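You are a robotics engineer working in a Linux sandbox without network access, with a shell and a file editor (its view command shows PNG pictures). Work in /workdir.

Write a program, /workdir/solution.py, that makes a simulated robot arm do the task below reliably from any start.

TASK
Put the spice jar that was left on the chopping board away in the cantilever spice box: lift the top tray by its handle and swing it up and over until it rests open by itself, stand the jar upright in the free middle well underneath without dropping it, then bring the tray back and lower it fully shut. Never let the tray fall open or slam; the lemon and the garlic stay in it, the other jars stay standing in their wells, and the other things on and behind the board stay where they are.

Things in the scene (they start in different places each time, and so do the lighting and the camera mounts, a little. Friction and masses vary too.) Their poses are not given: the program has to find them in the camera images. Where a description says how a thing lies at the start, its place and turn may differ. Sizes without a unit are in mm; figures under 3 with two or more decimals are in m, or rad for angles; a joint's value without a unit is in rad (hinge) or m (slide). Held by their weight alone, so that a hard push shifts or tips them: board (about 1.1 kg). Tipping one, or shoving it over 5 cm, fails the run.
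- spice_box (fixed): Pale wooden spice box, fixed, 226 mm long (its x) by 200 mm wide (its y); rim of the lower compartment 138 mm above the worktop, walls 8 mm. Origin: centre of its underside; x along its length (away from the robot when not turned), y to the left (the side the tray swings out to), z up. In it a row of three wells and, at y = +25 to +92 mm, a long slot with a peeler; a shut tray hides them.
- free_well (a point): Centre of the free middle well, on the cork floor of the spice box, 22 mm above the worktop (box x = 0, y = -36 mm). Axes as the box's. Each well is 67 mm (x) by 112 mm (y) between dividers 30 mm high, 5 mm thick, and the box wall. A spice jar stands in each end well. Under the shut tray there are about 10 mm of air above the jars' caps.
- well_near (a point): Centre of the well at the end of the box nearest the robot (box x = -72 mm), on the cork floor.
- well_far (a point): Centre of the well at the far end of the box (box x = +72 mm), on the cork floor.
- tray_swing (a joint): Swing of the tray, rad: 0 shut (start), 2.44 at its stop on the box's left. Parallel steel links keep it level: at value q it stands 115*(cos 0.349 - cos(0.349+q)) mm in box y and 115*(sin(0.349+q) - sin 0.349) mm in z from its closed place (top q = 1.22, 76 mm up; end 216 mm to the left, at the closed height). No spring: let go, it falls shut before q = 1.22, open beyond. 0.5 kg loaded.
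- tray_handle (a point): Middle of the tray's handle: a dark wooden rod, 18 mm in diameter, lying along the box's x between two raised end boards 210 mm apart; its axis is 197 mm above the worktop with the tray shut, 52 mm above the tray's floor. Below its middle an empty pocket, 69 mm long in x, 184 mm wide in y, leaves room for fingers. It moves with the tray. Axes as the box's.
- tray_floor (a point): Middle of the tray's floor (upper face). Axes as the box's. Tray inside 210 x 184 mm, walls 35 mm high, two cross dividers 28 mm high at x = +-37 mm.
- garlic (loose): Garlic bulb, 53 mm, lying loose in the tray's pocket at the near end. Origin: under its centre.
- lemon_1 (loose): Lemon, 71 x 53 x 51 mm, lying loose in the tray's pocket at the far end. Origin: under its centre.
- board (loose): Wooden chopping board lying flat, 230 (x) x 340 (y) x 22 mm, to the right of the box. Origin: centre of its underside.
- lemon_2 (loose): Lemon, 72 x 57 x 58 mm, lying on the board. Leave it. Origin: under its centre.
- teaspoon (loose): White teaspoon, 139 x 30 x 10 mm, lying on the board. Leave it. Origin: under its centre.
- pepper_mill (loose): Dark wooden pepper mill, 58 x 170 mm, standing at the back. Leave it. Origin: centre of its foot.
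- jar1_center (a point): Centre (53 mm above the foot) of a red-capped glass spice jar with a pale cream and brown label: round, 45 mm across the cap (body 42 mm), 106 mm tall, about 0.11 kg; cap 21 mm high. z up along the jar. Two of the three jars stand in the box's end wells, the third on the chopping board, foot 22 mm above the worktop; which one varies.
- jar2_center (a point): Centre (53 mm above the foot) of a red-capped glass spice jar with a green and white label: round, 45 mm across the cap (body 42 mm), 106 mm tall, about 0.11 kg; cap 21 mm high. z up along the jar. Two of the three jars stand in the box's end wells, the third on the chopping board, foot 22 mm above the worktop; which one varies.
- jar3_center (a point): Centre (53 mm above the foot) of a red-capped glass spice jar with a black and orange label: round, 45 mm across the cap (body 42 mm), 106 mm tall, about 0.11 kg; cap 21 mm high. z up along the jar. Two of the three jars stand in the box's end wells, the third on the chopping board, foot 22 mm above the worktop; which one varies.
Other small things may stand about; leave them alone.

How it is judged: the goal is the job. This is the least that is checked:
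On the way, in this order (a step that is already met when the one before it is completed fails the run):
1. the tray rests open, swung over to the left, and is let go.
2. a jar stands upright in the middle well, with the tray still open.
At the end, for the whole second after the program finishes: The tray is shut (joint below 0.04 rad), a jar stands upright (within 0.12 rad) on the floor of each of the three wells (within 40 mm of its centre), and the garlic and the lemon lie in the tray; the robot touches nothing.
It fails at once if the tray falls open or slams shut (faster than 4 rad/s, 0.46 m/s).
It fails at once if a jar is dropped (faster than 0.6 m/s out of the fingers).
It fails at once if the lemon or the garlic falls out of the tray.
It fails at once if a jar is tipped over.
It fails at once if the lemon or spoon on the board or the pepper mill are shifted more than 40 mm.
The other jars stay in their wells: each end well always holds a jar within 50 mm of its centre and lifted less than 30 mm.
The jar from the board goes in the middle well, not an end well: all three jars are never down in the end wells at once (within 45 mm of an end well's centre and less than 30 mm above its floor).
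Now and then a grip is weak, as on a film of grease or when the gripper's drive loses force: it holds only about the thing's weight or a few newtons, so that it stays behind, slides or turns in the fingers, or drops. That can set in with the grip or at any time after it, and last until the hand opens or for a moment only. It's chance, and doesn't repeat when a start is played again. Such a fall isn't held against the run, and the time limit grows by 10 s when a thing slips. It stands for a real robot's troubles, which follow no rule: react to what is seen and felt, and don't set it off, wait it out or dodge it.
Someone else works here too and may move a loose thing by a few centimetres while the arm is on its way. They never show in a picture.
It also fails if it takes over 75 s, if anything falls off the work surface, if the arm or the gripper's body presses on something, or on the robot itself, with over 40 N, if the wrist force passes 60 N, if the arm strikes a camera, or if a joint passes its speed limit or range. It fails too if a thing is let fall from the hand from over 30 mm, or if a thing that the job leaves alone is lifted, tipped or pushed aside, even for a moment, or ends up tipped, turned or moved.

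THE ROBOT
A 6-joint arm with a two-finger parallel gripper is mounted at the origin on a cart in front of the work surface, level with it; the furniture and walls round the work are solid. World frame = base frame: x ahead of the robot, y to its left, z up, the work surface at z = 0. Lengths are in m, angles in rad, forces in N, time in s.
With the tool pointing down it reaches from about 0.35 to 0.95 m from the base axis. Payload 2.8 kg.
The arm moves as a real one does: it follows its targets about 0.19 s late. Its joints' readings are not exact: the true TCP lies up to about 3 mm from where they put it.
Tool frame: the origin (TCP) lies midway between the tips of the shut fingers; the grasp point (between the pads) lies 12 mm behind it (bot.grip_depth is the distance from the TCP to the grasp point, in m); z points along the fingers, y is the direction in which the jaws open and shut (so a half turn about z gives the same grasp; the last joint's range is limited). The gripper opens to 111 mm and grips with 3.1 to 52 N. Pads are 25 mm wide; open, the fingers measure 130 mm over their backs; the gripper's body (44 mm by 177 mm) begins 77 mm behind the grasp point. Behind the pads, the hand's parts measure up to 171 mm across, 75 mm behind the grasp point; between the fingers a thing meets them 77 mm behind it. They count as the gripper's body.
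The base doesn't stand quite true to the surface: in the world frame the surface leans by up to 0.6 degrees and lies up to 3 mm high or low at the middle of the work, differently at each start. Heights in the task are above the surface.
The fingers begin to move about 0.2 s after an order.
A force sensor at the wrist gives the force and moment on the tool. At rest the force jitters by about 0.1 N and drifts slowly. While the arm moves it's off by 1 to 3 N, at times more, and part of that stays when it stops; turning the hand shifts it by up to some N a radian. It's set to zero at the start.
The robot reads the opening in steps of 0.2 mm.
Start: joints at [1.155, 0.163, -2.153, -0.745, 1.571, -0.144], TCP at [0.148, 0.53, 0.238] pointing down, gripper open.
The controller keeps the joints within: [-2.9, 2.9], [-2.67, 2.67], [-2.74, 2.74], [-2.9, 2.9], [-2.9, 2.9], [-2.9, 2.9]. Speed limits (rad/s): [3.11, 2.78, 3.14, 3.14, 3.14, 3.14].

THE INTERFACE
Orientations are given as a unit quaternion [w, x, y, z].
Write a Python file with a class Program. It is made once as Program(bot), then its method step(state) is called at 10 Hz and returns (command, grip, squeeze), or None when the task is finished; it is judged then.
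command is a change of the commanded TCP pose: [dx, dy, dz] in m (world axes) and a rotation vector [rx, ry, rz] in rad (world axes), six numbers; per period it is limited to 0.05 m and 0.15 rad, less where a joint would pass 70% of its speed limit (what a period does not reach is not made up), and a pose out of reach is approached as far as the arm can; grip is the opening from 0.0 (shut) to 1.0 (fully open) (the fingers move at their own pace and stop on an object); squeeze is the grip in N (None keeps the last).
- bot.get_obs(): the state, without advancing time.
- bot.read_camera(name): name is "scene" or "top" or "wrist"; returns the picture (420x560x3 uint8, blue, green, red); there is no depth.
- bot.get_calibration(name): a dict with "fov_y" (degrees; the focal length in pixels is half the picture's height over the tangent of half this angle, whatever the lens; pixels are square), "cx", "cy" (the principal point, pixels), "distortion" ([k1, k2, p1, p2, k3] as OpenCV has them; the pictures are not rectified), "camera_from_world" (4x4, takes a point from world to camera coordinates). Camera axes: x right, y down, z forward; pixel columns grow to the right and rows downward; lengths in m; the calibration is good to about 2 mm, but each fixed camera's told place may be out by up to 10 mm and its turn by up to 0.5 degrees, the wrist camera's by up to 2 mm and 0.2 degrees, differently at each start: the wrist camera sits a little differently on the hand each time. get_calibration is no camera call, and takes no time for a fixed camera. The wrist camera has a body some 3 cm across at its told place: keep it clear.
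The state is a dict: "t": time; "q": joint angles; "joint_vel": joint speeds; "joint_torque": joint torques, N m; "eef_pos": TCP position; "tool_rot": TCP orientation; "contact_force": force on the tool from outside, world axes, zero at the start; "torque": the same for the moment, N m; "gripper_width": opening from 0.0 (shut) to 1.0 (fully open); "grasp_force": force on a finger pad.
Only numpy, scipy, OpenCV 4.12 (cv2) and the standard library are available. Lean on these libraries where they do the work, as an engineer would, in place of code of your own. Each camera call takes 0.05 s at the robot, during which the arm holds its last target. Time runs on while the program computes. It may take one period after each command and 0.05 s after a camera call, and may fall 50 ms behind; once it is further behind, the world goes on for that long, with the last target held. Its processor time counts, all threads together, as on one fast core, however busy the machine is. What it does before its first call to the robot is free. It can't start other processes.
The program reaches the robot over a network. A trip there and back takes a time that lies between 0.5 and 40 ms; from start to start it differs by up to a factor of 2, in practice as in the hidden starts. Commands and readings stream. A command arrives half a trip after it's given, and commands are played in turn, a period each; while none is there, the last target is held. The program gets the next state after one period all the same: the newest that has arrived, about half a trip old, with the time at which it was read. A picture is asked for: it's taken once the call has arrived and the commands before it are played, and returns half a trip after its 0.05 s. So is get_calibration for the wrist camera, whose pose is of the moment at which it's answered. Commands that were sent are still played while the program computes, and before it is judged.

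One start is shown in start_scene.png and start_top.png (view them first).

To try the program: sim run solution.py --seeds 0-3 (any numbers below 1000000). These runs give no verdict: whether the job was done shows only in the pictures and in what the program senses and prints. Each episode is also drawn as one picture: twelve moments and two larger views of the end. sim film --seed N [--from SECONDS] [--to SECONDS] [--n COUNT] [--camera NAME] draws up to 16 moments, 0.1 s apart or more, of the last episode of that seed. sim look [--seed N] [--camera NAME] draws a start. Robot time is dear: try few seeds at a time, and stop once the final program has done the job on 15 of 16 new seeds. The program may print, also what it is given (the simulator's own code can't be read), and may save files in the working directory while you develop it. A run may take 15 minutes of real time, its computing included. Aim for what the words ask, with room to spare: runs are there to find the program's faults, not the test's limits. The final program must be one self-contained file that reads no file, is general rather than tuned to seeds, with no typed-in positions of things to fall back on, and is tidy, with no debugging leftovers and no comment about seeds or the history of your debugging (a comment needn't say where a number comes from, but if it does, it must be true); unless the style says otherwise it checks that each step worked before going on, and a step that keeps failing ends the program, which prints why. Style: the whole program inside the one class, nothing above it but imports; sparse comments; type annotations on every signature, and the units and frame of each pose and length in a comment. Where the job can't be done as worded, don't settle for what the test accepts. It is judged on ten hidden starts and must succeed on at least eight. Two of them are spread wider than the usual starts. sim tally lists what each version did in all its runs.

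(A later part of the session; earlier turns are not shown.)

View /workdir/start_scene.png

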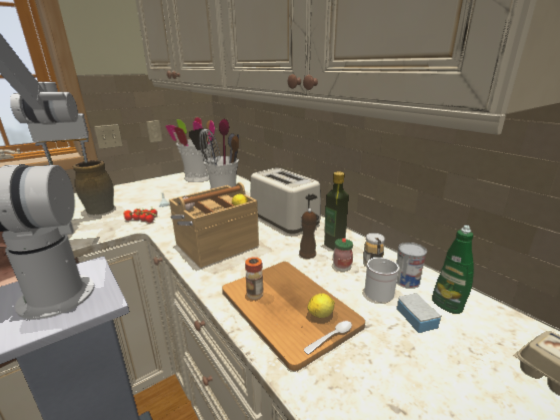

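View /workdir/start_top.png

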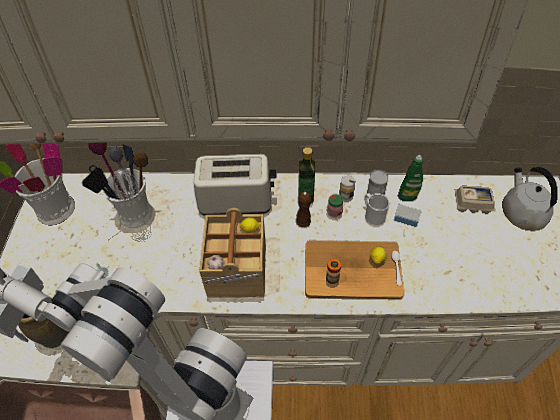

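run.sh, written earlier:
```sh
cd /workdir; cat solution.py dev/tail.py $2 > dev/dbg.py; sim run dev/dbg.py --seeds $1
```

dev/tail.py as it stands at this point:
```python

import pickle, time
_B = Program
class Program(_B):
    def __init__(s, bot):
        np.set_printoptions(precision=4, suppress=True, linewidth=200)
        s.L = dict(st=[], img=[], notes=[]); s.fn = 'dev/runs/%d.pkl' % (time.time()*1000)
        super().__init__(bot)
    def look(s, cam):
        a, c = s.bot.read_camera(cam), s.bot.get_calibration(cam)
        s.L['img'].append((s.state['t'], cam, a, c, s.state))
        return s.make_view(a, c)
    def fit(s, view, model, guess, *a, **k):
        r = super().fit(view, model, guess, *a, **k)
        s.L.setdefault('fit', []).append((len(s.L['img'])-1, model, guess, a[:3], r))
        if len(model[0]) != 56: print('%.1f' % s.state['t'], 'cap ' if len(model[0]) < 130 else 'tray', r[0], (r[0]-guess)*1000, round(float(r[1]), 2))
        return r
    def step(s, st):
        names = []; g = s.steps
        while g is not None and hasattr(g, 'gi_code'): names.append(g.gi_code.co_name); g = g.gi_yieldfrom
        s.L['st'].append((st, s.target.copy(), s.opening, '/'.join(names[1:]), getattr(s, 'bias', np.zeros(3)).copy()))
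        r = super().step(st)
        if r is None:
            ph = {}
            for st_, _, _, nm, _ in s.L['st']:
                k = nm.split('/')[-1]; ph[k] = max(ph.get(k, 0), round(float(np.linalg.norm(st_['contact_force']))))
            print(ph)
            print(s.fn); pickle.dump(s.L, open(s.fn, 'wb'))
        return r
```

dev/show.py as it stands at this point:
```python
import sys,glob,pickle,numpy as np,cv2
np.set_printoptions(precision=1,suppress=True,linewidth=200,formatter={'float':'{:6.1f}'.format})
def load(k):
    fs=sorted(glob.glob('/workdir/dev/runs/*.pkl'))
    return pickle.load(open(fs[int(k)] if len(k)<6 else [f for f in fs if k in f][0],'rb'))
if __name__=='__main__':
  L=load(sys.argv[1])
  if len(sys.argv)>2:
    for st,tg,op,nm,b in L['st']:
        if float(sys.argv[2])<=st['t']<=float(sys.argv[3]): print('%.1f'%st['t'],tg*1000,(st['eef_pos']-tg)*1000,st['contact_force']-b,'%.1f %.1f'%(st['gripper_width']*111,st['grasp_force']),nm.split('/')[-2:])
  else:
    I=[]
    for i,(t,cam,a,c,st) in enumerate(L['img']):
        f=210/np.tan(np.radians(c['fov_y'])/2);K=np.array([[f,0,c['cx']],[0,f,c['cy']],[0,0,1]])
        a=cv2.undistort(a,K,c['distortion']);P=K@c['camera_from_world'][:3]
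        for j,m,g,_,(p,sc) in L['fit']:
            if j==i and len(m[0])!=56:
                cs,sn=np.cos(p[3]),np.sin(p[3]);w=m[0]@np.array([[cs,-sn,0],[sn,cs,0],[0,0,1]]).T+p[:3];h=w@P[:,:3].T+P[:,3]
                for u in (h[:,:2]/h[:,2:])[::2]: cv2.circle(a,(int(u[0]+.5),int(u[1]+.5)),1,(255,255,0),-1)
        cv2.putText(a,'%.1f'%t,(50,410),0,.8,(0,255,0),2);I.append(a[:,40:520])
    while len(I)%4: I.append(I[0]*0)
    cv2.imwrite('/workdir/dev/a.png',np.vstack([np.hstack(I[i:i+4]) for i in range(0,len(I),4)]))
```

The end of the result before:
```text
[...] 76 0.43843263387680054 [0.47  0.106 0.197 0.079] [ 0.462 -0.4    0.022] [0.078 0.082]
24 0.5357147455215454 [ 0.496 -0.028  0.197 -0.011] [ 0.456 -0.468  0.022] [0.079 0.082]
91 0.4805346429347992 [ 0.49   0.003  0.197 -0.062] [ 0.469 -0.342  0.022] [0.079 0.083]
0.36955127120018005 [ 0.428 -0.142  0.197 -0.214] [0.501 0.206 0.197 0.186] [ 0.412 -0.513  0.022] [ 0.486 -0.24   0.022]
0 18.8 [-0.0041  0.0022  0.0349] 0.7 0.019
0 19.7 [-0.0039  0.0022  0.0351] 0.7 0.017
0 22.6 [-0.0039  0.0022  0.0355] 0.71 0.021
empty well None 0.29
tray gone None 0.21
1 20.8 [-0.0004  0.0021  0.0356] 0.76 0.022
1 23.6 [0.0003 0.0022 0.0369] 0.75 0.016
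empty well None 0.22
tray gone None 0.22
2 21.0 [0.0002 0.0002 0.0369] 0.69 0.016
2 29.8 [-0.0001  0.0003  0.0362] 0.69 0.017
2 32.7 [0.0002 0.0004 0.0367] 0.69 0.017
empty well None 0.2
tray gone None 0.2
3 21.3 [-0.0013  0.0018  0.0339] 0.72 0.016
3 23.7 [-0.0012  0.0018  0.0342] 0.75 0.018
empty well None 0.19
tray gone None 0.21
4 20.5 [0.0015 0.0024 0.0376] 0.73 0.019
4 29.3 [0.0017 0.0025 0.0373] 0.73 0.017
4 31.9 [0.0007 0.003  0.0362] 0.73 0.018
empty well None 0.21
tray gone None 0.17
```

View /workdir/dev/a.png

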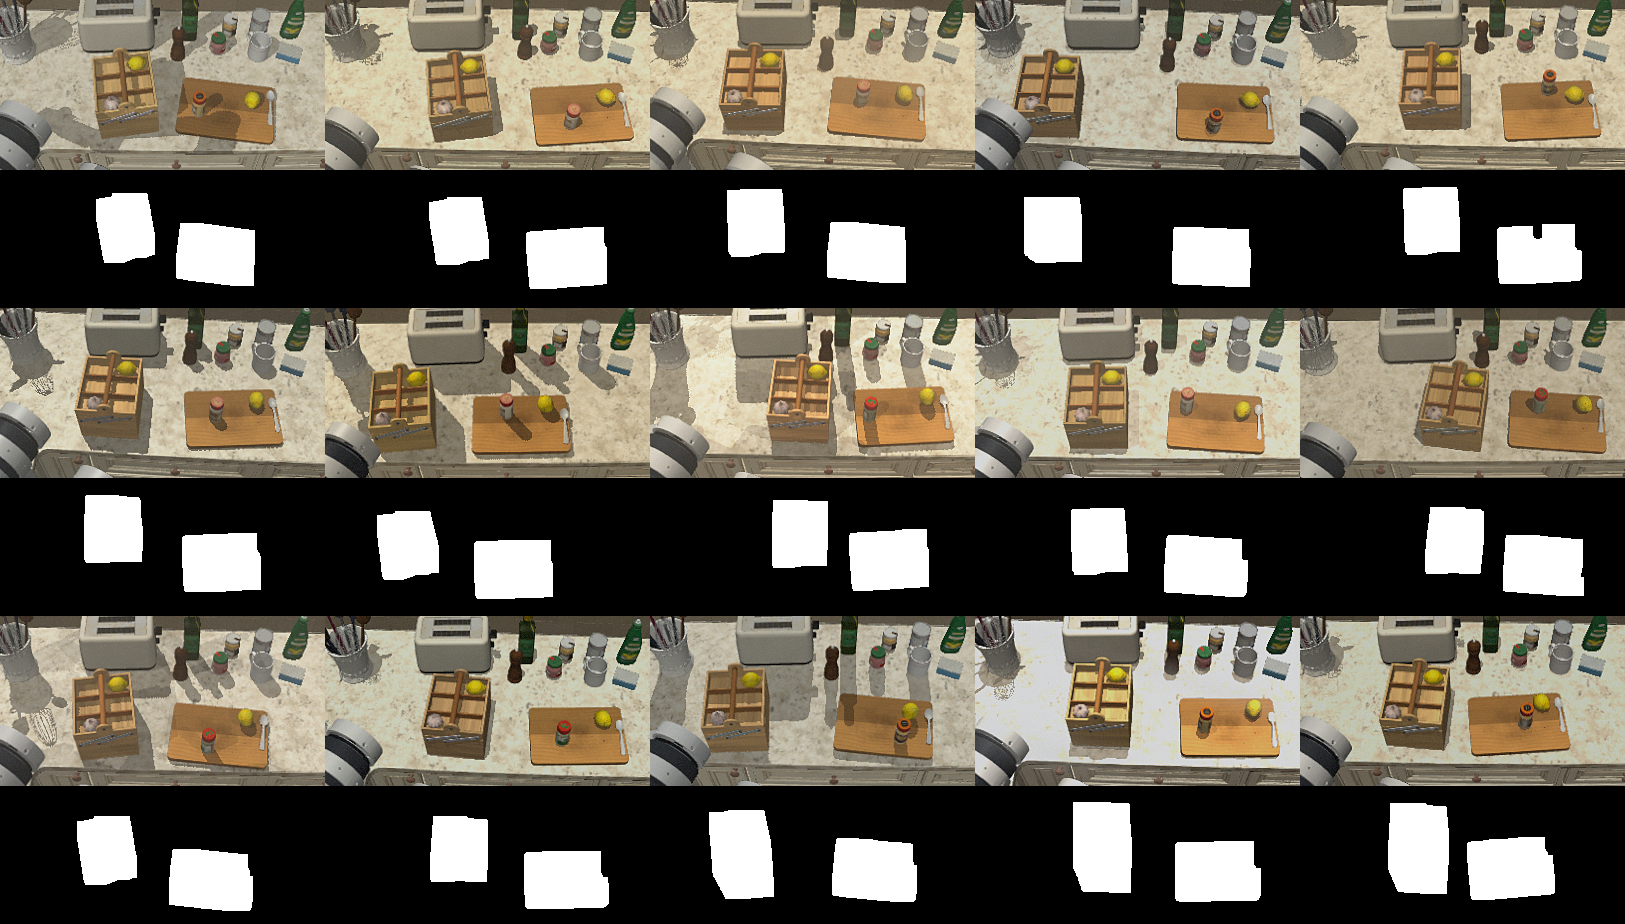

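```bash
cd /workdir; sed -i "s/if len(model\[0\]) != 56: print/if a[2] != 0.003 and a[1][0] != 0.003 and any(a[0]): print/" dev/tail.py; sed -i 's/if j==i and len(m\[0\])!=56:/if j==i and _[1][0]!=0.003:/' dev/show.py; bash dev/run.sh 76,20,28,79
```

```text
seed 76: ran (44.33 s, 0.65 s of it while the program computed)
  peaks (forces smoothed over 0.04 s; joint_speed as a share of its limit): {'wrist_N': 25.53, 'joint_speed': 0.28}
  printed:
    2.7 tray [0.4653 0.1123 0.1948 0.067 ] [ -3.536  -14.6611  -2.2187 -18.9535] 0.48
    3.7 tray [0.4649 0.1125 0.1945 0.0685] [-0.3136  0.1444 -0.2737  1.2765] 0.48
    14.2 tray [0.45   0.3281 0.1938 0.0687] [-0.7264  0.244  -1.3498  1.5143] 0.48
    17.0 cap  [ 0.4043 -0.4463  0.1286  0.    ] [ 0.0507 -0.1312  0.5768  0.    ] 0.61
    18.7 cap  [ 0.405  -0.4454  0.1284  0.    ] [-0.0002 -0.0776 -0.1291  0.    ] 0.71
    20.0 cap  [ 0.4058 -0.445   0.1289  0.    ] [0.7555 0.3411 0.4816 0.    ] 0.71
    22.0 cap  [ 0.4046 -0.4413  0.1403  0.    ] [ 0.132   2.394  14.2678  0.    ] 0.73
    26.0 cap  [0.4678 0.0764 0.2821 0.    ] [ 0.5493  2.4697 14.9521  0.    ] 0.75
    28.6 cap  [0.4684 0.0769 0.1279 0.    ] [-0.2463  2.431  14.2174  0.    ] 0.77
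    30.9 cap  [0.4681 0.076  0.1312 0.    ] [ 0.4158 -0.3907  5.4458  0.    ] 0.63
    32.7 tray [0.45   0.3282 0.194  0.0672] [-0.739   0.332  -1.1813 -0.0105] 0.48
    42.9 tray [0.4651 0.1126 0.1948 0.0688] [-0.162   0.2296  0.0357  1.6196] 0.48
    Done: the jar stands in the middle well and the tray is shut.
    {'': 0, 'move': 4, 'settle': 2, 'close': 28, 'swing': 25, 'release': 26, 'lower': 15}
    dev/runs/1799219816487.pkl
seed 20: ran (43.18 s, 0.6 s of it while the program computed)
  peaks (forces smoothed over 0.04 s; joint_speed as a share of its limit): {'wrist_N': 26.52, 'joint_speed': 0.33}
  printed:
    3.1 tray [ 0.4679 -0.0781  0.1944  0.001 ] [ -0.5112   7.225   -2.615  -11.1905] 0.47
    4.2 tray [ 0.4678 -0.0779  0.1947  0.0007] [-0.1469  0.25    0.2677  0.4968] 0.47
    14.6 tray [ 0.4675  0.1378  0.1933 -0.0011] [-0.3572 -0.0858 -1.5095 -1.3746] 0.48
    17.1 cap  [ 0.5077 -0.4922  0.1383  0.    ] [ 1.5214  1.4295 10.3395  0.    ] 0.57
    18.6 cap  [ 0.5082 -0.493   0.1311  0.    ] [-6.3007  1.0563 -7.239   0.    ] 0.62
    20.0 cap  [ 0.5083 -0.4924  0.1303  0.    ] [ 0.0938  0.5333 -0.7653  0.    ] 0.63
    22.0 cap  [ 0.5073 -0.49    0.141   0.    ] [-0.2399  1.2786 12.7499  0.    ] 0.67
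    25.4 cap  [ 0.4681 -0.1142  0.2811  0.    ] [-0.1128  1.3301 13.2956  0.    ] 0.7
    27.9 cap  [ 0.4689 -0.1142  0.1285  0.    ] [-0.1378  1.2137 13.2854  0.    ] 0.72
    30.0 cap  [ 0.4698 -0.1157  0.1367  0.    ] [ 1.8323 -1.584  11.3216  0.    ] 0.6
    31.8 tray [ 0.4675  0.1379  0.193  -0.0012] [-0.3507 -0.0032 -1.7816 -1.4688] 0.48
    41.8 tray [ 0.4681 -0.0781  0.1949  0.0004] [ 0.1859 -0.006   0.5401  0.1953] 0.47
    Done: the jar stands in the middle well and the tray is shut.
    {'': 0, 'move': 5, 'settle': 2, 'close': 17, 'swing': 27, 'release': 23, 'lower': 14}
    dev/runs/1799219815354.pkl
seed 28: ran (43.86 s, 0.56 s of it while the program computed)
  peaks (forces smoothed over 0.04 s; joint_speed as a share of its limit): {'wrist_N': 35.36, 'joint_speed': 0.29}
  printed:
    3.0 tray [ 0.4782  0.1943  0.1955 -0.1666] [  2.1565 -19.1755  -1.4835 -14.8064] 0.55
    4.0 tray [ 0.4781  0.1946  0.1955 -0.1661] [-0.0663  0.2817  0.015   0.4778] 0.53
    13.7 tray [ 0.5135  0.4079  0.1957 -0.1651] [-0.5169  0.5836 -0.1673  1.5693] 0.55
    16.6 cap  [ 0.4055 -0.2714  0.1252  0.    ] [-1.2195  0.7443 -2.7852  0.    ] 0.67
    18.2 cap  [ 0.4059 -0.271   0.1273  0.    ] [ 0.8936 -0.4198  2.0746  0.    ] 0.72
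    19.6 cap  [ 0.4057 -0.2707  0.1277  0.    ] [-0.1544  0.3426  0.4361  0.    ] 0.73
    21.8 cap  [ 0.4063 -0.2681  0.1403  0.    ] [ 0.5836  2.2338 14.7539  0.    ] 0.74
    25.5 cap  [0.4719 0.1589 0.2818 0.    ] [ 0.4075  2.4109 14.2513  0.    ] 0.73
    28.2 cap  [0.473  0.1594 0.1283 0.    ] [-0.1418  2.4194 14.0193  0.    ] 0.75
    30.6 cap  [0.4734 0.1577 0.1311 0.    ] [ 1.2446 -1.1052  4.5531  0.    ] 0.65
    32.2 tray [ 0.5137  0.408   0.1957 -0.1649] [-0.2973  0.6397 -0.2057  1.7696] 0.55
    42.4 tray [ 0.4781  0.1948  0.1956 -0.1661] [-0.0431  0.5331  0.0383  0.5017] 0.53
    Done: the jar stands in the middle well and the tray is shut.
    {'': 0, 'move': 4, 'settle': 2, 'close': 35, 'swing': 35, 'release': 24, 'lower': 16}
    dev/runs/1799219815184.pkl
seed 79: ran (45.07 s, 2.38 s of it while the program computed)
  peaks (forces smoothed over 0.04 s; joint_speed as a share of its limit): {'wrist_N': 29.1, 'joint_speed': 0.34}
  printed:
    4.9 tray [ 0.469  -0.1343  0.1918 -0.1679] [ 6.0581 -5.0662 -5.1535 -9.4056] 0.53
    6.0 tray [ 0.4692 -0.1341  0.1921 -0.1683] [ 0.1852  0.1168  0.0743 -0.029 ] 0.51
    16.3 tray [ 0.5043  0.0788  0.1916 -0.1662] [-0.848   0.1642 -0.8131  2.0781] 0.53
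    18.7 cap  [ 0.4447 -0.4723  0.1235  0.    ] [-1.0213 -0.0252 -4.5294  0.    ] 0.8
    20.2 cap  [ 0.4454 -0.4715  0.1256  0.    ] [ 0.98   -0.3588  2.123   0.    ] 0.69
    21.5 cap  [ 0.4456 -0.4713  0.1258  0.    ] [0.2033 0.2015 0.1831 0.    ] 0.69
    23.5 cap  [ 0.4448 -0.4683  0.1367  0.    ] [-0.1029  1.9374 13.403   0.    ] 0.71
    26.6 cap  [ 0.4637 -0.17    0.2798  0.    ] [ 0.6237  1.8889 15.007   0.    ] 0.73
    29.2 cap  [ 0.4634 -0.1697  0.1242  0.    ] [-0.4451  2.0765 13.2647  0.    ] 0.73
    31.6 cap  [ 0.4637 -0.1703  0.1275  0.    ] [ 0.7517 -0.5816  4.4901  0.    ] 0.7
    33.4 tray [ 0.5042  0.0789  0.1911 -0.1685] [-0.9399  0.2293 -1.2977 -0.2263] 0.53
    43.7 tray [ 0.4692 -0.134   0.1922 -0.169 ] [ 0.1956  0.247   0.2441 -0.7143] 0.51
    Done: the jar stands in the middle well and the tray is shut.
    {'': 0, 'move': 4, 'settle': 2, 'close': 20, 'swing': 29, 'release': 23, 'lower': 18}
    dev/runs/1799219814884.pkl
seed 20 drawn, picture: /workdir/pics/film_15_20.png
seed 28 drawn, picture: /workdir/pics/film_15_28.png
seed 76 drawn, picture: /workdir/pics/film_15_76.png
seed 79 drawn, picture: /workdir/pics/film_15_79.png
4 run
```

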